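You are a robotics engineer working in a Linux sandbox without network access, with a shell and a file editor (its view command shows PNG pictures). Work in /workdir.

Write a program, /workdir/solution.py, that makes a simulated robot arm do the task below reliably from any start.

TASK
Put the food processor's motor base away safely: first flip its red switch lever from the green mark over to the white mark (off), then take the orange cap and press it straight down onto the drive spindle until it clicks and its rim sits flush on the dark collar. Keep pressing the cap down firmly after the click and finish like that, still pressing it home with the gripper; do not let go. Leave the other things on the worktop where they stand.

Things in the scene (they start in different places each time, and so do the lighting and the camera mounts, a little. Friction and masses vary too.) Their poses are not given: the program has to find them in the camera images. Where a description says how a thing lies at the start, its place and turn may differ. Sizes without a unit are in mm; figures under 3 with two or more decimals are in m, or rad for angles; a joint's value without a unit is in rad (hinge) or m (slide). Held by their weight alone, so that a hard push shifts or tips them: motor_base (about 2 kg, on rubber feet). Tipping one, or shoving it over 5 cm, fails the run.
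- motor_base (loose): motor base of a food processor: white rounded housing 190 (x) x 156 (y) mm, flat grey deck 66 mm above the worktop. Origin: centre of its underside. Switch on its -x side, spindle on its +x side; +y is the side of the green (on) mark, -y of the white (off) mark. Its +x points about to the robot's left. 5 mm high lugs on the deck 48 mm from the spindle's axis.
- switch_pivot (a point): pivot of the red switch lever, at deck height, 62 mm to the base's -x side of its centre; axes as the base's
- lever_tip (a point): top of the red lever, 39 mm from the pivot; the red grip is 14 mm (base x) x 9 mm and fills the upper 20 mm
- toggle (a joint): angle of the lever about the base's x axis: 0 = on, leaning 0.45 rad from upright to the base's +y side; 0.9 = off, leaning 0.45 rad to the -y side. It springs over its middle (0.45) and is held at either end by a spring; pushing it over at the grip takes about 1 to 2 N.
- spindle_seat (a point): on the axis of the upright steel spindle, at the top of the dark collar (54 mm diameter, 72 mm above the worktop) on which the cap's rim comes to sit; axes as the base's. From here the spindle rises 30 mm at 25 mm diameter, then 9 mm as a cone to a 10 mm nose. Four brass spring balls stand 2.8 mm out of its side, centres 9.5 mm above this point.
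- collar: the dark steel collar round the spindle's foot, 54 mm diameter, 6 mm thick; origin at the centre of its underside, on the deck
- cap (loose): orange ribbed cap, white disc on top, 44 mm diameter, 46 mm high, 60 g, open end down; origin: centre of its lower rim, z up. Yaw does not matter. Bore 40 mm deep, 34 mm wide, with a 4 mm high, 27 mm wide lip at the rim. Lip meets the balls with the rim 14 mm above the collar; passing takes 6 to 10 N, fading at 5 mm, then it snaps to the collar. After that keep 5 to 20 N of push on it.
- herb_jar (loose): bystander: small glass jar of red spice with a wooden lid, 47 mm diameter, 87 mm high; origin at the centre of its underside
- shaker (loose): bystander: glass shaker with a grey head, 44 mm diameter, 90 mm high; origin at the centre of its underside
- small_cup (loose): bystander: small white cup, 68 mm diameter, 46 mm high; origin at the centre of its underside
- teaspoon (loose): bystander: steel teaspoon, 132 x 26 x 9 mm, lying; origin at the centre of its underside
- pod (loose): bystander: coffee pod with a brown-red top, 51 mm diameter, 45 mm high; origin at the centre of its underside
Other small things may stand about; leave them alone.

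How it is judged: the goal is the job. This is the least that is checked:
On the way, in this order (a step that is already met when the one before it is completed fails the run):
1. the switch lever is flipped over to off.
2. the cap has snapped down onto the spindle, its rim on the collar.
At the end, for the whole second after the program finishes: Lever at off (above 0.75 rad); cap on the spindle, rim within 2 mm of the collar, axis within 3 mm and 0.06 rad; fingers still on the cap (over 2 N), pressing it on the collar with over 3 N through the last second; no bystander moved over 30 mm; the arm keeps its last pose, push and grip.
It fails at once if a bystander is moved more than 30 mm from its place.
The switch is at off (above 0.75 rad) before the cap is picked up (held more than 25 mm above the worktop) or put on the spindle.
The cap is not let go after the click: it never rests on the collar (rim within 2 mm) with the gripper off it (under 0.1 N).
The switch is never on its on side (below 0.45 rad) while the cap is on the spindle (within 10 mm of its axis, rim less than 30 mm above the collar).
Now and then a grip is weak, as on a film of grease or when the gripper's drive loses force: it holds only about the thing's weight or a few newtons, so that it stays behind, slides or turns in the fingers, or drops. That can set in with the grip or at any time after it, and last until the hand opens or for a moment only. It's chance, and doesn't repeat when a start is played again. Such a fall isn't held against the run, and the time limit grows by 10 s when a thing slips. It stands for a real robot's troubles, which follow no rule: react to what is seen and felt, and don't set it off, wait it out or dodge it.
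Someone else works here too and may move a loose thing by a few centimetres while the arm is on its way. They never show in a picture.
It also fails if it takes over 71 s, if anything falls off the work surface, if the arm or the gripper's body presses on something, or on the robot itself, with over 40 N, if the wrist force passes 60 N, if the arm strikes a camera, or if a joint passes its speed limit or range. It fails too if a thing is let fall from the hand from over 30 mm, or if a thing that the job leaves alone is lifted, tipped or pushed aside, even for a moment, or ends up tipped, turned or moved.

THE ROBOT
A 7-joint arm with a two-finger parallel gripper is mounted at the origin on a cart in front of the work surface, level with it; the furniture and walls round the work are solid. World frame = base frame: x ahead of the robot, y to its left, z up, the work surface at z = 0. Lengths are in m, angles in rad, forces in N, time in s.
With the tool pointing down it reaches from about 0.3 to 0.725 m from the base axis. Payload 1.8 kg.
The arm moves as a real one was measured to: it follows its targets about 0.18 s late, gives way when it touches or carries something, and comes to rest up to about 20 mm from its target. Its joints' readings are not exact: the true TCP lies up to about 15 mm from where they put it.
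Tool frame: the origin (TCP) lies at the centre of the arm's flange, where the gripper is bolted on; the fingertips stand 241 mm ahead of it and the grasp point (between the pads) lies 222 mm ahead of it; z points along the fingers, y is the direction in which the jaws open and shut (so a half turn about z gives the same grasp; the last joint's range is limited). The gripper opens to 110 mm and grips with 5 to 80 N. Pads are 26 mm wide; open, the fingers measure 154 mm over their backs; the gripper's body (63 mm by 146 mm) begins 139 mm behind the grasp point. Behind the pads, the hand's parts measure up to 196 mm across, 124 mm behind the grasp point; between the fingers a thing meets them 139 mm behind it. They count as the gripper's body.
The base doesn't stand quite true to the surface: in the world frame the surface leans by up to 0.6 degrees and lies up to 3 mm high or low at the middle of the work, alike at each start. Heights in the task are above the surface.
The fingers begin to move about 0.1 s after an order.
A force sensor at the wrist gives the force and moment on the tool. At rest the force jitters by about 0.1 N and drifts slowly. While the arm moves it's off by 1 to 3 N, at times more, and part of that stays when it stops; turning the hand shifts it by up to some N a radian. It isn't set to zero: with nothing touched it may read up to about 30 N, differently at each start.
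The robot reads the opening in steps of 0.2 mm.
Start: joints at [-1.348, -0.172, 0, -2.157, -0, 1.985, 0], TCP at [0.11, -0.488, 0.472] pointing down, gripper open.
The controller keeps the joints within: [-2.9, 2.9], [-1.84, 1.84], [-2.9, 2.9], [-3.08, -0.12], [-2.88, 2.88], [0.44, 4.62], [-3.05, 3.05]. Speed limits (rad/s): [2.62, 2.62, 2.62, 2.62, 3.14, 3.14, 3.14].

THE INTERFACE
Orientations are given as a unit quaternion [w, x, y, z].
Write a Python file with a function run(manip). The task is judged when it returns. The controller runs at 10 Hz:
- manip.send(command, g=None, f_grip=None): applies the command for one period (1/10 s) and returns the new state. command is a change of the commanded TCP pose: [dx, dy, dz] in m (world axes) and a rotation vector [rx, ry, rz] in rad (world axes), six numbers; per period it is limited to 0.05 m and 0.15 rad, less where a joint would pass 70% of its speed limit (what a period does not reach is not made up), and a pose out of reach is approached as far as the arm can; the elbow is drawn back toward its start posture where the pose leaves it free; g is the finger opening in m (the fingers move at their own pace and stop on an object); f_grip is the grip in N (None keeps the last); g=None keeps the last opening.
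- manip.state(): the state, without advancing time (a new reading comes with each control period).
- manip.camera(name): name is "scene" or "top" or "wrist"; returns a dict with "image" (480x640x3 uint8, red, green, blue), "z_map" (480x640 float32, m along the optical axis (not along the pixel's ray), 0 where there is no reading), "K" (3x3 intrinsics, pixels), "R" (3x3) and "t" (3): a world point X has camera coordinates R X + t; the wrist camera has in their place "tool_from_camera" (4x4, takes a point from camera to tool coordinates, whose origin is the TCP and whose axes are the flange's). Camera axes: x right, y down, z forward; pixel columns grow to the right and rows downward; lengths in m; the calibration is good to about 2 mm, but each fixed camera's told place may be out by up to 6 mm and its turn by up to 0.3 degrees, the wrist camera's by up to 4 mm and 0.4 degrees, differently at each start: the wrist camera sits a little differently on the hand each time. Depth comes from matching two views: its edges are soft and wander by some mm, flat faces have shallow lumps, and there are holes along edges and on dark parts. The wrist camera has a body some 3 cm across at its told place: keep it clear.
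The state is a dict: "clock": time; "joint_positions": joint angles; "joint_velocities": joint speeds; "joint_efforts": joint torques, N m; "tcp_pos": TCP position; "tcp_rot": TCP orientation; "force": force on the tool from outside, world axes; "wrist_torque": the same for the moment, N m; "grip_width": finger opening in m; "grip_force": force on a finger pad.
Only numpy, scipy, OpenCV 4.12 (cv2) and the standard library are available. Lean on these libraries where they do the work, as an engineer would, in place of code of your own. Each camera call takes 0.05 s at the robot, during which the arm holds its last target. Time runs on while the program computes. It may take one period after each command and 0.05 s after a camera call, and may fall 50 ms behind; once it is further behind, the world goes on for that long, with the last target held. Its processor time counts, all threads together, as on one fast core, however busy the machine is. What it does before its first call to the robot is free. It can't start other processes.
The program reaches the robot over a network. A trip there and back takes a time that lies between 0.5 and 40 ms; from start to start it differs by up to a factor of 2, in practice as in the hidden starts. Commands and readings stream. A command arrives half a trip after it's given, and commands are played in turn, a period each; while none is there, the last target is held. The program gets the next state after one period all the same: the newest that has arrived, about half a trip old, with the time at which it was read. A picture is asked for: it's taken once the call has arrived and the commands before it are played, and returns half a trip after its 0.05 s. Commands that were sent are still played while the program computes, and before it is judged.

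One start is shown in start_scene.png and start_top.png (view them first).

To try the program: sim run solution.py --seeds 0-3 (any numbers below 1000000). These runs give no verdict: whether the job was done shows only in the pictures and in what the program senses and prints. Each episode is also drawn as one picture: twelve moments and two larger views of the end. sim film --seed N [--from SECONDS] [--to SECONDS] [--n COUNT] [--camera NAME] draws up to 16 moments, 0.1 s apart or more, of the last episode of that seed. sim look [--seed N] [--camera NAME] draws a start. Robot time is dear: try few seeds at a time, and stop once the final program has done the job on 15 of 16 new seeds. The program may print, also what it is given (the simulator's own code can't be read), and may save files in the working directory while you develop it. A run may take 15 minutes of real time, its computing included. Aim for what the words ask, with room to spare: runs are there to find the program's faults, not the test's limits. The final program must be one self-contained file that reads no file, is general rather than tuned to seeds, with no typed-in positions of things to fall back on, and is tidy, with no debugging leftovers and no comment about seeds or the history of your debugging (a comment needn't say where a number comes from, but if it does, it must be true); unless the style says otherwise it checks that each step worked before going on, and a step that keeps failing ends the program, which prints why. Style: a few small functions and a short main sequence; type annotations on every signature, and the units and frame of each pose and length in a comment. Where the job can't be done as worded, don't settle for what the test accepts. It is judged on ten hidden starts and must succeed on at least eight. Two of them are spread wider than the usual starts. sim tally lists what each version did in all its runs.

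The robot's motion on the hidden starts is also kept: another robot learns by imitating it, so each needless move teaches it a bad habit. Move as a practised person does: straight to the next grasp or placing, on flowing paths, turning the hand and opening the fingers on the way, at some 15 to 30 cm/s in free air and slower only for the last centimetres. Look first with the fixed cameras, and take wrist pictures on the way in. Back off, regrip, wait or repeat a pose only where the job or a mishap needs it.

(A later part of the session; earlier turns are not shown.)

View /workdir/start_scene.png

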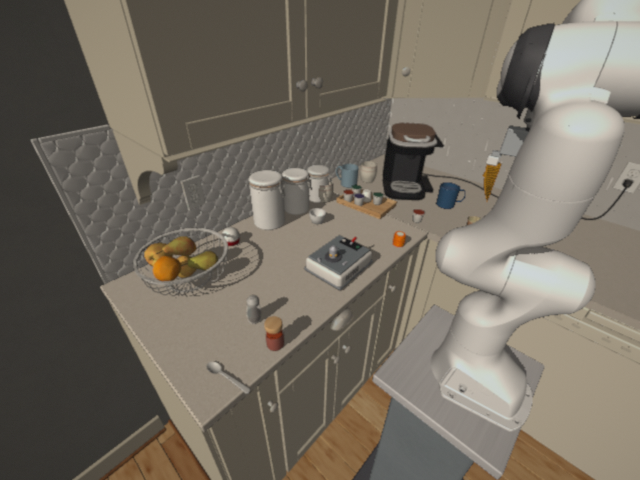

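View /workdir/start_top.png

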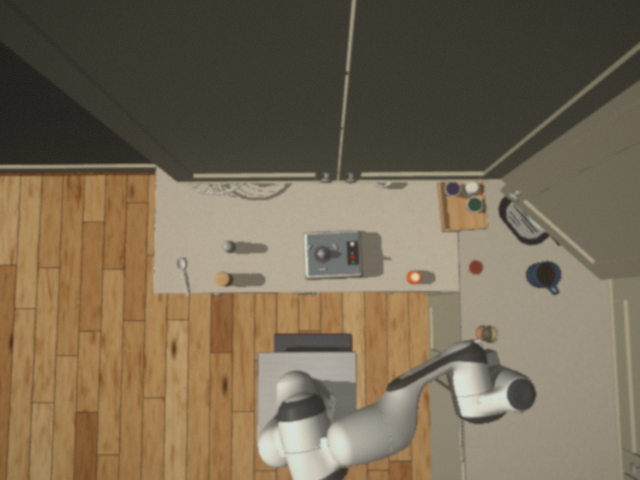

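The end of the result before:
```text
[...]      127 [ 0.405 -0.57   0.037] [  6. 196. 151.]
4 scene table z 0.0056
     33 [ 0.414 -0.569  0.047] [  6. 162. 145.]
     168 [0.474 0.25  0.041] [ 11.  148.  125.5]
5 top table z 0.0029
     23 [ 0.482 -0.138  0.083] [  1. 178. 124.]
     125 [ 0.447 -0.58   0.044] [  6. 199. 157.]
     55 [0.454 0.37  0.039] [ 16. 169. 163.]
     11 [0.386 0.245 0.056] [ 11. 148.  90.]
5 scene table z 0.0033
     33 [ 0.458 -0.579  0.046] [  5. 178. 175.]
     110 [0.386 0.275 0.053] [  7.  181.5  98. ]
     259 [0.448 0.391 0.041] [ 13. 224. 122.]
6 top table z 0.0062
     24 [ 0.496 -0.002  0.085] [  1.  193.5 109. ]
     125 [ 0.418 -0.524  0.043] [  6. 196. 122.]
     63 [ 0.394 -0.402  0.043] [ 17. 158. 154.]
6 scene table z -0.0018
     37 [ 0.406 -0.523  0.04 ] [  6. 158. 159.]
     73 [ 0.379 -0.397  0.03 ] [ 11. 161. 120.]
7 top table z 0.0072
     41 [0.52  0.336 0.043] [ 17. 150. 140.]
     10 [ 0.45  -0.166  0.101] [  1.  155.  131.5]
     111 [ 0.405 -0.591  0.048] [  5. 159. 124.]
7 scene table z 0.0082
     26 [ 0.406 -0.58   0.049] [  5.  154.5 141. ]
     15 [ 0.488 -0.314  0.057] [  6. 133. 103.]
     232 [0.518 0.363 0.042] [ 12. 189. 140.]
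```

```bash
cd /workdir; mkdir -p logs; cat > probe1.py <<'E'
import numpy as np, pickle, cv2
from scipy.spatial.transform import Rotation as Rot
def cloud(c):
    v,u=np.mgrid[:480,:640];K=c['K'];z=c['z_map']
    P=np.stack([(u-K[0,2])/K[0,0]*z,(v-K[1,2])/K[1,1]*z,z],-1)
    return (P-c['t'])@c['R']
def down(y): return Rot.from_euler('z',y)*Rot.from_euler('x',np.pi)
def run(m):
    c=m.camera('top');P=cloud(c);hsv=cv2.cvtColor(c['image'],cv2.COLOR_RGB2HSV)
    ok=(P[...,0]>.33)&(P[...,0]<.6)&(abs(P[...,1])<.45)
    lev=np.median(P[ok&((hsv[...,0]<4)|(hsv[...,0]>170))&(hsv[...,1]>140)&(P[...,2]>.07)&(P[...,2]<.12)],0)
    cap=np.median(P[ok&(hsv[...,0]>9)&(hsv[...,0]<20)&(hsv[...,1]>150)&(P[...,2]>.03)&(P[...,2]<.06)],0)
    s=m.state();log=[];pics=[]
    st=dict(p=s['tcp_pos'].copy(),R=Rot.from_quat(s['tcp_rot'],scalar_first=True))
    def step(p,R,g=None):
        s=m.send(np.r_[p-st['p'],(R*st['R'].inv()).as_rotvec()],g=g);st['p']=p;st['R']=R
        log.append((p,R.as_rotvec(),s));return s
    def pic(tag):
        a=m.state();c=m.camera('wrist');pics.append((tag,len(log),a,c,m.state()))
    def go(p,R,T,g=None,at=()):
        p0,R0=st['p'],st['R'];n=int(T*10)
        for i in range(1,n+1):
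            u=i/n;u=u*u*(3-2*u)
            step(p0+u*(p-p0),Rot.from_rotvec(u*(R*R0.inv()).as_rotvec())*R0,g)
            if i in at: pic('mv')
    def hold(n,g=None):
        for _ in range(n): step(st['p'],st['R'],g)
    R=down(-1.57)
    go(np.r_[lev[0]-.03,lev[1],.42],R,2.6,at=(18,21,24));hold(10);pic('rest')
    go(np.r_[lev[0]-.03,lev[1],.37],R,.6,g=0);hold(10);pic('closed')
    for d in ([.002,0,0],[.002,0,0],[-.002,0,0],[-.002,0,0],[0,.002,0],[0,.002,0],[0,0,.002],[0,0,.002]):
        step(st['p']+d,R);hold(5)
    go(np.r_[cap[:2],.40],down(0),2.5,g=.08,at=(18,21,24));hold(10);pic('cap')
    go(np.r_[cap[:2],.33],down(0),.8,at=(4,));hold(10);pic('cap2')
    go(np.r_[lev[0]+.01,lev[1]+.1,.41],down(0),2,at=(12,15,18));hold(10);pic('sp')
    pickle.dump((log,pics,lev,cap),open('/workdir/logs/p1.pkl','wb'))
E
sim run probe1.py --seeds 1-1; cat > a1.py <<'E'
import pickle,numpy as np,cv2
from scipy.spatial.transform import Rotation as Rot
np.set_printoptions(precision=1,suppress=True,linewidth=200)
log,pics,lev,cap=pickle.load(open('logs/p1.pkl','rb'))
for i,(p,r,s) in enumerate(log):
    e=(Rot.from_quat(s['tcp_rot'],scalar_first=True)*Rot.from_rotvec(r).inv()).as_rotvec()
    print(i,round(s['clock'],3),p*1e3,(s['tcp_pos']-p)*1e3,e*1e3,s['force']-log[0][2]['force'],round(s['grip_width']*1e3,1),round(s['grip_force'],1))
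for t,n,a,c,b in pics: print(t,n,a['clock'],b['clock'],c.keys())
ims=[p[3]['image'] for p in pics]
ims+= [ims[0]*0]*(-len(ims)%3)
cv2.imwrite('w.png',np.vstack([np.hstack(ims[i:i+3]) for i in range(0,len(ims),3)])[...,::-1])
E
python3 a1.py
```

View /workdir/w.png

```text
seed 1: ran (20.94 s, 0.12 s of it while the program computed)
  peaks (forces smoothed over 0.04 s; joint_speed as a share of its limit): {'wrist_N': 1.71, 'joint_speed': 0.21}
seed 1 drawn, picture: /workdir/pics/film_9_1.png
1 run
0 0.283 [ 112.2 -487.2  469.5] [-1.4 -1.4  0.2] [0. 0. 1.] [0. 0. 0.] 110.4 0.0
1 0.383 [ 116.3 -483.1  468.9] [-5.6 -5.6  0.8] [0.1 0.  3.7] [-0.   0.  -0.1] 110.4 0.0
2 0.483 [ 123.  -476.4  467.9] [-12.1 -12.2   1.8] [0.2 0.  8.4] [-0.3 -0.1  0. ] 110.4 0.0
3 0.583 [ 131.9 -467.5  466.5] [-19.  -20.5   2.5] [ 1.4  0.8 18. ] [-0.6  0.2  0.5] 110.4 0.0
4 0.683 [ 142.8 -456.5  464.9] [-24.3 -28.9   2.1] [ 5.7  3.1 26.4] [-0.8 -0.3 -0.3] 110.4 0.0
5 0.783 [ 155.6 -443.7  463. ] [-27.4 -36.1   1.2] [11.4  6.9 31.9] [-0.6 -0.6 -0.6] 110.4 0.0
6 0.883 [ 170.  -429.3  460.8] [-29.1 -41.4   0.9] [16.7 10.  36.4] [-0.7 -0.5 -0.3] 110.4 0.0
7 0.983 [ 185.7 -413.5  458.5] [-30.1 -45.    1.6] [20.9 11.8 39.9] [ 0.  -0.6 -0.1] 110.4 0.0
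8 1.083 [ 202.5 -396.6  456. ] [-31.1 -47.2   2.8] [24.  13.3 42.9] [-0.9 -0.2  0.4] 110.4 0.0
9 1.183 [ 220.3 -378.8  453.3] [-32.1 -48.7   4.1] [25.  14.2 45.1] [-1.1 -0.4 -0.3] 110.4 0.0
10 1.283 [ 238.7 -360.4  450.5] [-33.  -49.5   5.1] [24.6 14.9 46.9] [0.  0.2 0.4] 110.4 0.0
11 1.383 [ 257.6 -341.4  447.7] [-33.5 -49.6   5.7] [23.7 15.7 48.4] [0.5 0.3 0.5] 110.4 0.0
12 1.483 [ 276.7 -322.3  444.9] [-33.8 -49.3   5.9] [22.7 16.5 49.2] [0.2 0.2 0.4] 110.4 0.0
13 1.583 [ 295.8 -303.1  442. ] [-33.7 -48.3   6. ] [21.2 17.5 49.7] [-0.4  0.7 -0.8] 110.4 0.0
14 1.683 [ 314.7 -284.2  439.2] [-33.4 -46.9   6. ] [19.3 18.5 49.9] [-0.5  0.   0. ] 110.4 0.0
15 1.783 [ 333.1 -265.7  436.4] [-32.9 -45.    6. ] [16.9 19.5 49.7] [-0.7  0.4  0.4] 110.4 0.0
16 1.883 [ 350.9 -247.9  433.7] [-32.1 -42.7   5.9] [14.3 20.3 49. ] [-0.6  0.7  0.9] 110.4 0.0
17 1.983 [ 367.8 -231.   431.2] [-31.3 -39.9   6. ] [10.6 20.6 47.8] [-0.3 -0.   0. ] 110.4 0.0
18 2.158 [ 383.5 -215.2  428.9] [-21.2 -22.9   6.1] [ 0.2 20.8 40.7] [ 1.9  2.1 -0.6] 110.4 0.0
19 2.258 [ 397.8 -200.8  426.7] [-26.8 -25.1   7.5] [-4.4 20.7 43.1] [0.4 0.6 0.2] 110.4 0.0
20 2.358 [ 410.6 -188.   424.8] [-31.2 -27.    7.4] [-8.5 19.  39.8] [-0.6 -0.5  0.6] 110.4 0.0
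21 2.542 [ 421.5 -177.1  423.2] [-23.5 -14.3   2.7] [-11.4  17.5  31.3] [ 0.6  1.5 -0.2] 110.4 0.0
22 2.642 [ 430.5 -168.1  421.8] [-25.  -14.6   1.9] [-9.4 17.3 32.6] [0.1 0.3 0.1] 110.4 0.0
23 2.742 [ 437.1 -161.5  420.8] [-24.3 -14.1   1.9] [-6.4 14.8 28.5] [-0.6 -0.6  0.7] 110.4 0.0
24 2.917 [ 441.3 -157.3  420.2] [-15.5  -5.7   1.1] [ 1.4  9.8 20.5] [ 0.2  0.4 -0. ] 110.4 0.0
25 3.017 [ 442.7 -155.8  420. ] [-12.3  -2.9   0.3] [ 4.9  9.6 19. ] [ 0.   0.1 -0.2] 110.4 0.0
26 3.117 [ 442.7 -155.8  420. ] [-8.9  0.  -0.5] [ 5.  10.5 16.9] [ 0.3 -0.1  0. ] 110.4 0.0
27 3.217 [ 442.7 -155.8  420. ] [-6.5  2.1 -1. ] [ 4.6 11.5 16.4] [ 0.3  0.3 -0.2] 110.4 0.0
28 3.317 [ 442.7 -155.8  420. ] [-5.7  2.8 -1.2] [ 4.9 12.2 16.3] [-0.1  0.2 -0.1] 110.4 0.0
29 3.417 [ 442.7 -155.8  420. ] [-5.7  2.3 -1.1] [ 5.3 12.3 15.9] [0.  0.2 0.1] 110.4 0.0
30 3.517 [ 442.7 -155.8  420. ] [-6.   1.6 -1. ] [ 5.6 12.2 15.4] [-0.4  0.  -0.1] 110.4 0.0
31 3.617 [ 442.7 -155.8  420. ] [-6.1  1.2 -0.9] [ 5.8 12.2 15. ] [ 0.   0.1 -0.2] 110.4 0.0
32 3.717 [ 442.7 -155.8  420. ] [-6.2  1.2 -0.8] [ 6.  12.2 15. ] [-0.1 -0.  -0.1] 110.4 0.0
33 3.817 [ 442.7 -155.8  420. ] [-6.1  1.3 -0.8] [ 6.1 12.2 15.1] [ 0.2  0.1 -0.3] 110.4 0.0
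34 3.917 [ 442.7 -155.8  420. ] [-6.1  1.4 -0.7] [ 6.2 12.2 15.2] [-0.1  0.3 -0.1] 110.4 0.0
35 4.017 [ 442.7 -155.8  420. ] [-6.   1.5 -0.7] [ 6.2 12.2 15.3] [-0.1  0.1 -0.1] 110.4 0.0
36 4.192 [ 442.7 -155.8  416.3] [-6.   1.5  2.9] [ 6.6 12.2 15.3] [-0.2  0.1 -0.1] 110.4 0.0
37 4.292 [ 442.7 -155.8  407. ] [-5.8  1.4 11.9] [ 6.5 11.8 15.3] [-0.2  0.2  0.1] 93.4 0.0
38 4.392 [ 442.7 -155.8  395. ] [-4.8  1.2 22.5] [ 5.6 10.2 15.4] [-0.5  0.1  0.8] 54.8 0.0
39 4.492 [ 442.7 -155.8  383. ] [-2.9  0.6 29.7] [ 4.9  7.5 15.2] [-0.   0.4  1.3] 14.2 0.0
40 4.592 [ 442.7 -155.8  373.7] [-1.5 -0.  29.2] [ 4.8  5.9 15. ] [ 0.1 -0.4  1. ] 1.8 0.0
41 4.692 [ 442.7 -155.8  370. ] [-0.8 -0.5 20.3] [ 6.4  7.3 15. ] [ 0.5 -0.7 -0.5] 0.4 0.0
42 4.792 [ 442.7 -155.8  370. ] [-0.5 -0.8  8.7] [ 9.4 11.1 15.1] [-0.4 -0.1 -0.5] 0.4 0.0
43 4.892 [ 442.7 -155.8  370. ] [-0.1 -1.1  1.3] [12.7 15.4 15.3] [-0.1  0.  -1.1] 0.4 0.0
44 4.992 [ 442.7 -155.8  370. ] [ 0.3 -1.3 -1.1] [14.3 17.3 15.3] [-0.1 -0.3 -0.4] 0.4 0.0
45 5.092 [ 442.7 -155.8  370. ] [ 0.4 -1.3 -1.1] [14.1 16.8 15.3] [-0.1 -0.1 -0.1] 0.4 0.0
46 5.192 [ 442.7 -155.8  370. ] [ 0.4 -1.2 -0.9] [13.9 16.5 15.4] [-0.1 -0.   0.4] 0.4 0.0
47 5.292 [ 442.7 -155.8  370. ] [ 0.5 -1.1 -0.8] [13.6 16.2 15.4] [-0.3  0.1  0.1] 0.4 0.0
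48 5.392 [ 442.7 -155.8  370. ] [ 0.5 -1.  -0.7] [13.4 16.2 15.5] [-0.2  0.1 -0. ] 0.4 0.0
49 5.492 [ 442.7 -155.8  370. ] [ 0.5 -1.1 -0.5] [13.2 16.  15.4] [-0.  0.  0.] 0.4 0.0
50 5.592 [ 442.7 -155.8  370. ] [ 0.4 -1.1 -0.5] [13.1 15.9 15.4] [-0.1  0.1  0. ] 0.4 0.0
51 5.692 [ 442.7 -155.8  370. ] [ 0.5 -1.  -0.3] [12.9 15.7 15.4] [-0.2 -0.1  0.1] 0.4 0.0
52 5.867 [ 444.7 -155.8  370. ] [-1.6 -1.1 -0.2] [12.6 15.5 15.4] [-0.   0.   0.2] 0.4 0.0
53 5.967 [ 444.7 -155.8  370. ] [-1.5 -0.9 -0.2] [12.4 15.5 15.4] [-0.4  0.   0. ] 0.4 0.0
54 6.067 [ 444.7 -155.8  370. ] [-1.4 -0.6 -0.1] [11.8 15.3 15.3] [-0.1 -0.   0.1] 0.4 0.0
55 6.167 [ 444.7 -155.8  370. ] [-1.3 -0.4  0. ] [11.5 15.2 15.4] [-0.2 -0.1 -0. ] 0.4 0.0
56 6.267 [ 444.7 -155.8  370. ] [-1.3 -0.3  0. ] [11.4 15.2 15.3] [-0.4  0.1  0. ] 0.4 0.0
57 6.367 [ 444.7 -155.8  370. ] [-1.3 -0.3  0.2] [11.3 15.  15.3] [-0.4 -0.1 -0.1] 0.4 0.0
58 6.467 [ 446.7 -155.8  370. ] [-3.3 -0.4  0.2] [11.2 14.9 15.3] [-0.3  0.1 -0. ] 0.4 0.0
59 6.567 [ 446.7 -155.8  370. ] [-3.3 -0.3  0.3] [10.9 14.8 15.2] [-0.3  0.1 -0.1] 0.4 0.0
60 6.667 [ 446.7 -155.8  370. ] [-3.1 -0.1  0.3] [10.4 14.3 15.2] [-0.2 -0.1  0.2] 0.4 0.0
61 6.767 [ 446.7 -155.8  370. ] [-3.   0.2  0.4] [10.1 14.  15.3] [-0.2 -0.   0. ] 0.4 0.0
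62 6.867 [ 446.7 -155.8  370. ] [-3.   0.3  0.5] [10.1 14.  15.3] [-0.1  0.1 -0. ] 0.4 0.0
63 6.967 [ 446.7 -155.8  370. ] [-3.   0.3  0.5] [10.  13.8 15.3] [-0.1  0.1  0.1] 0.4 0.0
64 7.067 [ 444.7 -155.8  370. ] [-1.   0.2  0.6] [ 9.9 13.7 15.3] [-0.   0.1 -0.1] 0.4 0.0
65 7.167 [ 444.7 -155.8  370. ] [-1.1  0.1  0.6] [10.  13.6 15.3] [-0.1  0.1 -0.1] 0.4 0.0
66 7.267 [ 444.7 -155.8  370. ] [-1.2 -0.2  0.6] [10.2 13.6 15.1] [-0.1 -0.1 -0. ] 0.4 0.0
67 7.367 [ 444.7 -155.8  370. ] [-1.3 -0.4  0.7] [10.3 13.5 15.1] [-0.3 -0.1  0.1] 0.4 0.0
68 7.467 [ 444.7 -155.8  370. ] [-1.3 -0.5  0.7] [10.3 13.4 15.1] [-0.1 -0.1  0.2] 0.4 0.0
69 7.567 [ 444.7 -155.8  370. ] [-1.3 -0.5  0.8] [10.2 13.3 15.3] [-0.3 -0.  -0. ] 0.4 0.0
70 7.667 [ 442.7 -155.8  370. ] [ 0.7 -0.4  0.8] [10.1 13.3 15.3] [-0.2 -0.1  0. ] 0.4 0.0
71 7.767 [ 442.7 -155.8  370. ] [ 0.7 -0.5  0.8] [10.2 13.3 15.4] [-0.1  0.   0.1] 0.4 0.0
72 7.867 [ 442.7 -155.8  370. ] [ 0.6 -0.8  0.8] [10.3 13.2 15.2] [-0.2  0.   0.1] 0.4 0.0
73 7.967 [ 442.7 -155.8  370. ] [ 0.5 -1.   0.8] [10.3 13.1 15. ] [ 0.  -0.1  0. ] 0.4 0.0
74 8.067 [ 442.7 -155.8  370. ] [ 0.5 -1.1  0.8] [10.4 13.1 15.2] [-0.1  0.1  0. ] 0.4 0.0
75 8.167 [ 442.7 -155.8  370. ] [ 0.5 -1.1  0.9] [10.3 13.  15.3] [-0.1 -0.   0.1] 0.4 0.0
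76 8.267 [ 442.7 -153.8  370. ] [ 0.5 -3.1  0.9] [10.4 13.1 15.3] [-0.1 -0.  -0.1] 0.4 0.0
77 8.367 [ 442.7 -153.8  370. ] [ 0.6 -2.8  0.9] [10.3 13.  15.1] [-0.3 -0.3  0.2] 0.4 0.0
78 8.467 [ 442.7 -153.8  370. ] [ 0.9 -1.9  0.9] [10.4 13.  15.1] [-0.1 -0.  -0.1] 0.4 0.0
79 8.567 [ 442.7 -153.8  370. ] [ 1.2 -1.2  1. ] [10.2 13.  15.5] [-0.2  0.1 -0.1] 0.4 0.0
80 8.667 [ 442.7 -153.8  370. ] [ 1.3 -0.9  0.9] [10.2 13.  15.5] [-0.3  0.1  0. ] 0.4 0.0
81 8.767 [ 442.7 -153.8  370. ] [ 1.2 -1.   1. ] [10.1 13.  15.5] [-0.1 -0.1  0. ] 0.4 0.0
82 8.867 [ 442.7 -151.8  370. ] [ 1.2 -3.2  1. ] [10.1 13.  15.4] [-0.3 -0.   0.1] 0.4 0.0
83 8.967 [ 442.7 -151.8  370. ] [ 1.2 -3.   1. ] [10.2 12.9 15.1] [-0.3 -0.3 -0. ] 0.4 0.0
84 9.067 [ 442.7 -151.8  370. ] [ 1.5 -2.2  1. ] [10.2 12.9 15.1] [-0.2  0.  -0. ] 0.4 0.0
85 9.167 [ 442.7 -151.8  370. ] [ 1.8 -1.4  1. ] [10.1 12.9 15.5] [-0.2 -0.2 -0. ] 0.4 0.0
86 9.267 [ 442.7 -151.8  370. ] [ 1.9 -1.1  1. ] [10.  13.  15.5] [-0.   0.1  0. ] 0.4 0.0
87 9.367 [ 442.7 -151.8  370. ] [ 1.9 -1.1  1. ] [10.  13.  15.5] [-0.1 -0.1  0.1] 0.4 0.0
88 9.467 [ 442.7 -151.8  372. ] [ 1.8 -1.3 -1. ] [10.  13.  15.4] [-0.1 -0.   0. ] 0.4 0.0
89 9.567 [ 442.7 -151.8  372. ] [ 1.8 -1.5 -1. ] [10.  12.9 15.3] [-0.1 -0.2  0.1] 0.4 0.0
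90 9.667 [ 442.7 -151.8  372. ] [ 1.7 -1.5 -1. ] [10.  12.9 15.4] [-0.1 -0.  -0. ] 0.4 0.0
91 9.767 [ 442.7 -151.8  372. ] [ 1.8 -1.4 -0.9] [10.  12.9 15.4] [-0.  -0.1  0.1] 0.4 0.0
92 9.867 [ 442.7 -151.8  372. ] [ 1.8 -1.4 -1. ] [10.  12.9 15.4] [-0.1 -0.1  0. ] 0.4 0.0
93 9.967 [ 442.7 -151.8  372. ] [ 1.8 -1.4 -0.9] [10.  12.9 15.4] [-0.2 -0.1  0. ] 0.4 0.0
94 10.067 [ 442.7 -151.8  374. ] [ 1.8 -1.4 -2.9] [10.  12.9 15.4] [-0.2  0.  -0.1] 0.4 0.0
95 10.167 [ 442.7 -151.8  374. ] [ 1.8 -1.4 -2.9] [10.  12.9 15.5] [-0.2 -0.   0.2] 0.4 0.0
96 10.267 [ 442.7 -151.8  374. ] [ 1.8 -1.4 -2.9] [10.  12.9 15.5] [-0.1 -0.  -0.1] 0.4 0.0
97 10.367 [ 442.7 -151.8  374. ] [ 1.8 -1.4 -2.9] [10.  12.9 15.5] [-0.2 -0.1 -0.1] 0.4 0.0
98 10.467 [ 442.7 -151.8  374. ] [ 1.7 -1.4 -2.9] [10.  12.9 15.5] [-0.2 -0.1 -0. ] 0.4 0.0
99 10.567 [ 442.7 -151.8  374. ] [ 1.8 -1.4 -2.9] [10.  12.9 15.6] [-0.1 -0.  -0.1] 0.4 0.0
100 10.667 [ 442.8 -150.5  374.1] [ 1.6 -2.8 -3. ] [ 9.9 12.9  8.1] [-0.1  0.   0.1] 0.4 0.0
101 10.767 [ 443.3 -146.6  374.5] [ 1.3 -6.4 -3.4] [  9.6  13.2 -12.1] [-0.2 -0.2 -0.1] 17.4 0.0
102 10.867 [ 444.  -140.4  375. ] [  1.  -11.3  -3.9] [  8.5  13.4 -42.4] [-0.5 -0.3 -0. ] 56.2 0.0
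103 10.967 [ 444.9 -132.2  375.8] [  1.2 -16.2  -4.7] [  6.8  14.1 -78.9] [-0.3 -0.4  0.4] 77.0 0.0
104 11.067 [ 446.  -122.   376.7] [  2.  -20.5  -5.6] [   5.3   14.6 -112.3] [-0.8 -0.3  0.3] 79.6 0.0
105 11.167 [ 447.3 -110.2  377.8] [  3.1 -24.6  -6.4] [   4.7   14.1 -137.6] [-0.2 -0.4 -0.2] 80.0 0.0
106 11.267 [448.7 -97.  379. ] [  4.2 -28.5  -6.7] [   3.6   12.6 -157.9] [ 0.3 -0.4 -0. ] 80.0 0.0
107 11.367 [450.3 -82.5 380.3] [  5.1 -31.6  -6.9] [   1.8   10.5 -174.6] [ 0.4 -0.1  0.6] 80.0 0.0
108 11.467 [452.  -67.1 381.7] [  5.5 -33.7  -7. ] [  -0.4    8.3 -187.9] [ 0.6 -0.5 -0.7] 80.0 0.0
109 11.567 [453.8 -50.8 383.2] [  5.6 -34.9  -7.1] [  -2.9    5.6 -198.2] [-0.2 -0.5 -0.3] 80.0 0.0
110 11.667 [455.7 -34.1 384.7] [  5.5 -35.7  -7.2] [  -5.1    2.7 -206. ] [-0.7 -0.9 -0.3] 80.0 0.0
111 11.767 [457.6 -17.  386.2] [  5.3 -36.1  -7.2] [  -7.3   -0.7 -211.3] [ 0.3 -0.   0.5] 80.0 0.0
112 11.867 [459.4   0.2 387.8] [  4.9 -36.1  -7.3] [  -9.1   -4.1 -214. ] [-0.3  0.3  0.8] 80.0 0.0
113 11.967 [461.3  17.3 389.3] [  4.  -35.7  -7.8] [ -10.7   -6.8 -214.2] [ 1.  -0.8  0.1] 80.0 0.0
114 12.067 [463.2  34.1 390.8] [  2.4 -35.   -8.7] [ -12.    -8.8 -212. ] [ 0.7  0.7 -0.6] 80.0 0.0
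115 12.167 [465.   50.3 392.3] [  0.4 -33.9  -9.7] [ -13.2  -10.4 -207.2] [ 0.1  1.1 -0.6] 80.0 0.0
116 12.267 [466.7  65.8 393.7] [ -1.5 -32.6 -10.1] [ -13.8  -13.3 -200.1] [ 0.3  1.2 -0.8] 80.0 0.0
117 12.367 [468.3  80.2 395. ] [ -3.2 -30.9  -9.3] [ -13.6  -18.1 -190.5] [ 0.1  0.2 -0.5] 80.0 0.0
118 12.542 [469.7  93.4 396.2] [ -5.1 -19.   -5.3] [ -12.8  -24.7 -130.2] [-0.1  1.9  0.7] 80.0 0.0
119 12.642 [471.  105.3 397.3] [ -6.6 -21.8  -4.2] [ -12.1  -27.2 -144.3] [0.2 0.5 0.4] 80.0 0.0
120 12.742 [472.1 115.4 398.2] [ -7.3 -23.5  -3.6] [ -11.1  -28.5 -140.1] [-0.4 -0.4  0.8] 80.0 0.0
121 12.925 [473.  123.7 399. ] [ -6.4 -14.   -2.5] [ -9.2 -29.1 -88.7] [0.9 1.6 0.8] 80.0 0.0
122 13.025 [473.7 129.9 399.5] [ -6.2 -13.5  -3. ] [ -8.1 -28.5 -89.6] [-0.3  1.   0.3] 80.0 0.0
123 13.125 [474.2 133.8 399.9] [ -5.7 -11.8  -3.2] [ -7.1 -27.7 -74.9] [0.4 1.2 0.4] 80.0 0.0
124 13.3 [474.3 135.1 400. ] [-4.5 -4.2 -2.7] [ -5.7 -26.9 -35.6] [0.4 1.6 0.2] 80.0 0.0
125 13.4 [474.3 135.1 400. ] [-4.  -1.4 -2.6] [ -5.4 -26.4 -23.5] [0.2 0.8 0.1] 80.0 0.0
126 13.5 [474.3 135.1 400. ] [-3.7 -0.  -2.6] [ -5.2 -26.  -16.8] [0.1 1.  0.1] 80.0 0.0
127 13.6 [474.3 135.1 400. ] [-3.6  0.6 -2.7] [ -5.1 -25.7 -14.1] [0.2 0.7 0. ] 80.0 0.0
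128 13.7 [474.3 135.1 400. ] [-3.7  0.8 -2.7] [ -4.7 -25.5 -13.1] [ 0.2  0.8 -0.2] 80.0 0.0
129 13.8 [474.3 135.1 400. ] [-3.7  0.8 -2.7] [ -4.2 -25.3 -12.9] [ 0.2  0.8 -0. ] 80.0 0.0
130 13.9 [474.3 135.1 400. ] [-3.7  0.7 -2.6] [ -3.6 -25.2 -13. ] [ 0.2  0.9 -0.1] 80.0 0.0
131 14.0 [474.3 135.1 400. ] [-3.7  0.6 -2.6] [ -2.9 -25.  -13.1] [ 0.3  0.8 -0.1] 80.0 0.0
132 14.1 [474.3 135.1 400. ] [-3.7  0.6 -2.5] [ -2.3 -24.8 -13. ] [ 0.   0.9 -0. ] 80.0 0.0
133 14.2 [474.3 135.1 400. ] [-3.7  0.6 -2.5] [ -1.7 -24.8 -13. ] [ 0.3  0.9 -0.1] 80.0 0.0
134 14.3 [474.3 135.1 400. ] [-3.7  0.6 -2.5] [ -1.2 -24.6 -12.8] [ 0.2  0.8 -0. ] 80.0 0.0
135 14.483 [474.3 135.1 397. ] [-3.7  0.7  0.6] [ -0.3 -24.4 -12.6] [-0.   0.9 -0.2] 80.0 0.0
136 14.583 [474.3 135.1 389.1] [-3.7  0.7  8.2] [ -0.  -23.7 -12.5] [-0.   0.9  0. ] 80.0 0.0
137 14.683 [474.3 135.1 377.9] [-3.5  0.8 17.9] [ -0.2 -20.5 -12.4] [0.2 0.8 0.5] 80.0 0.0
138 14.783 [474.3 135.1 365. ] [-3.   0.9 26.6] [ -1.3 -12.  -12.2] [0.4 0.5 0.7] 80.0 0.0
139 14.958 [474.3 135.1 352.1] [-1.1  1.3 24.3] [ -2.    3.5 -12.1] [ 0.   0.3 -0.6] 80.0 0.0
140 15.058 [474.3 135.1 340.9] [-0.   1.5 25.9] [ -1.3   8.  -12.1] [0.4 1.2 0.5] 80.0 0.0
141 15.158 [474.3 135.1 333. ] [ 0.6  1.6 23.6] [  0.5   8.4 -12.1] [0.2 0.8 0.2] 80.0 0.0
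142 15.258 [474.3 135.1 330. ] [ 0.8  1.6 15.9] [  2.    9.4 -12.1] [ 0.2  1.2 -0.4] 80.0 0.0
143 15.358 [474.3 135.1 330. ] [0.8 1.6 6.7] [  2.7  12.3 -12.1] [ 0.4  0.5 -0.6] 80.0 0.0
144 15.458 [474.3 135.1 330. ] [1.  1.7 1.1] [  2.7  15.7 -12.1] [ 0.1  0.7 -0.7] 80.0 0.0
145 15.558 [474.3 135.1 330. ] [ 1.3  1.7 -0.7] [  2.7  17.  -12.1] [ 0.2  0.7 -0.4] 80.0 0.0
146 15.658 [474.3 135.1 330. ] [ 1.3  1.7 -0.7] [  2.8  16.6 -12. ] [ 0.1  0.9 -0.1] 80.0 0.0
147 15.758 [474.3 135.1 330. ] [ 1.4  1.8 -0.7] [  2.9  16.3 -11.9] [ 0.1  0.9 -0.1] 80.0 0.0
148 15.858 [474.3 135.1 330. ] [ 1.4  1.8 -0.6] [  2.9  16.1 -11.9] [-0.   0.9 -0.1] 80.0 0.0
149 15.958 [474.3 135.1 330. ] [ 1.4  1.8 -0.6] [  2.9  16.2 -11.8] [-0.   0.8  0.1] 80.0 0.0
150 16.058 [474.3 135.1 330. ] [ 1.4  1.9 -0.6] [  2.9  16.2 -11.6] [ 0.1  0.7 -0.2] 80.0 0.0
151 16.158 [474.3 135.1 330. ] [ 1.4  1.8 -0.6] [  2.9  16.2 -11.6] [ 0.1  0.8 -0.2] 80.0 0.0
152 16.258 [474.3 135.1 330. ] [ 1.3  1.8 -0.7] [  2.8  16.2 -11.6] [0.1 0.7 0. ] 80.0 0.0
153 16.433 [474.4 133.7 330.6] [ 1.3  3.2 -1.2] [  2.9  16.1 -11.5] [0.  0.8 0. ] 80.0 0.0
154 16.533 [474.5 129.8 332.2] [ 1.2  7.  -2.9] [  2.8  16.2 -11.8] [-0.   1.1 -0.1] 80.0 0.0
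155 16.633 [474.8 123.5 334.9] [ 1.2 12.3 -5.5] [  2.5  16.  -13.5] [ 0.1  1.3 -0.1] 80.0 0.0
156 16.733 [475.2 115.2 338.3] [ 1.6 17.7 -8.9] [  2.2  15.9 -15. ] [ 0.2  1.5 -0. ] 80.0 0.0
157 16.833 [475.6 105.3 342.5] [  2.6  22.6 -12.6] [  2.6  14.9 -15.1] [ 0.3  1.5 -0.9] 80.0 0.0
158 16.933 [476.1  93.9 347.3] [  3.9  26.9 -15.4] [  3.8  11.1 -14.6] [0.4 1.2 0.1] 80.0 0.0
159 17.033 [476.7  81.3 352.5] [  5.5  30.6 -17.2] [  5.6   4.  -14. ] [ 0.4  1.3 -0.2] 80.0 0.0
160 17.133 [477.3  67.9 358.2] [  7.1  33.1 -18.1] [  7.3  -4.5 -13.8] [ 0.2  1.7 -0.1] 80.0 0.0
161 17.233 [477.9  53.9 364. ] [  8.   34.3 -18.7] [  7.5  -8.1 -13.8] [ 0.5  0.9 -0.5] 80.0 0.0
162 17.333 [478.5  39.6 370. ] [  8.   34.5 -18.9] [  7.2  -9.1 -14.1] [ 0.   0.4 -1. ] 80.0 0.0
163 17.433 [479.1  25.4 376. ] [  7.6  34.  -18.9] [  6.9  -9.9 -14.4] [ 0.   0.8 -0.3] 80.0 0.0
164 17.533 [479.7  11.4 381.8] [  6.6  33.1 -18.8] [  6.7 -10.7 -14.6] [ 0.7  1.5 -0.1] 80.0 0.0
165 17.708 [480.3  -2.  387.5] [  4.6  21.9 -14.9] [  7.  -12.7 -15.8] [ 0.6  0.4 -0.1] 80.0 0.0
166 17.808 [480.9 -14.6 392.7] [  3.1  25.2 -16.3] [  7.4 -14.4 -16.3] [ 0.2  0.9 -0.1] 80.0 0.0
167 17.908 [481.4 -26.  397.5] [  1.9  28.  -17.6] [  7.  -14.1 -14.6] [ 0.2  1.5 -0.4] 80.0 0.0
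168 18.083 [481.8 -36.  401.7] [  1.7  19.1 -14.2] [  6.9 -14.4 -14.7] [0.6 0.1 0.2] 80.0 0.0
169 18.183 [482.2 -44.2 405.1] [  1.6  19.2 -14.2] [  7.2 -15.6 -15.4] [0.3 0.9 0.3] 80.0 0.0
170 18.283 [482.5 -50.5 407.8] [  1.6  18.4 -13.8] [  7.  -15.5 -14.8] [0.3 1.3 0.2] 80.0 0.0
171 18.458 [482.6 -54.5 409.4] [  2.2  10.5 -10.4] [  6.9 -15.8 -15. ] [0.1 0.1 0.3] 80.0 0.0
172 18.558 [482.7 -55.8 410. ] [ 2.4  7.8 -9.2] [  6.9 -16.4 -15.5] [-0.   0.5  0. ] 80.0 0.0
173 18.658 [482.7 -55.8 410. ] [ 2.6  5.3 -8.1] [  6.8 -16.3 -15.2] [0.3 0.6 0. ] 80.0 0.0
174 18.758 [482.7 -55.8 410. ] [ 2.7  3.8 -7.6] [  6.8 -16.3 -15.3] [0.3 0.6 0.1] 80.0 0.0
175 18.858 [482.7 -55.8 410. ] [ 2.6  3.  -7.4] [  6.7 -16.4 -15.4] [0.2 0.7 0.1] 80.0 0.0
176 18.958 [482.7 -55.8 410. ] [ 2.6  2.6 -7.4] [  6.7 -16.2 -15.5] [ 0.4  0.7 -0.1] 80.0 0.0
177 19.058 [482.7 -55.8 410. ] [ 2.5  2.2 -7.4] [  6.6 -16.1 -15.5] [ 0.2  0.8 -0.1] 80.0 0.0
178 19.158 [482.7 -55.8 410. ] [ 2.5  2.1 -7.4] [  6.2 -16.1 -15.4] [ 0.1  0.7 -0.1] 80.0 0.0
179 19.258 [482.7 -55.8 410. ] [ 2.5  2.1 -7.3] [  5.7 -16.1 -15.3] [ 0.2  0.6 -0. ] 80.0 0.0
180 19.358 [482.7 -55.8 410. ] [ 2.5  2.1 -7.3] [  5.1 -16.1 -15.1] [ 0.2  0.8 -0.1] 80.0 0.0
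181 19.458 [482.7 -55.8 410. ] [ 2.5  2.2 -7.3] [  4.5 -16.  -14.9] [ 0.4  0.8 -0. ] 80.0 0.0
182 19.558 [482.7 -55.8 410. ] [ 2.5  2.2 -7.3] [  4.  -16.  -14.7] [ 0.2  0.7 -0.1] 80.0 0.0
mv 18 1.9833 2.0583 dict_keys(['image', 'z_map', 'K', 'tool_from_camera'])
mv 21 2.3583 2.4417 dict_keys(['image', 'z_map', 'K', 'tool_from_camera'])
mv 24 2.7417 2.8167 dict_keys(['image', 'z_map', 'K', 'tool_from_camera'])
rest 36 4.0167 4.0917 dict_keys(['image', 'z_map', 'K', 'tool_from_camera'])
closed 52 5.6917 5.7667 dict_keys(['image', 'z_map', 'K', 'tool_from_camera'])
mv 118 12.3667 12.4417 dict_keys(['image', 'z_map', 'K', 'tool_from_camera'])
mv 121 12.7417 12.825 dict_keys(['image', 'z_map', 'K', 'tool_from_camera'])
mv 124 13.125 13.2 dict_keys(['image', 'z_map', 'K', 'tool_from_camera'])
cap 135 14.3 14.3833 dict_keys(['image', 'z_map', 'K', 'tool_from_camera'])
mv 139 14.7833 14.8583 dict_keys(['image', 'z_map', 'K', 'tool_from_camera'])
cap2 153 16.2583 16.3333 dict_keys(['image', 'z_map', 'K', 'tool_from_camera'])
mv 165 17.5333 17.6083 dict_keys(['image', 'z_map', 'K', 'tool_from_camera'])
mv 168 17.9083 17.9833 dict_keys(['image', 'z_map', 'K', 'tool_from_camera'])
mv 171 18.2833 18.3583 dict_keys(['image', 'z_map', 'K', 'tool_from_camera'])
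sp 183 19.5583 19.6333 dict_keys(['image', 'z_map', 'K', 'tool_from_camera'])
```

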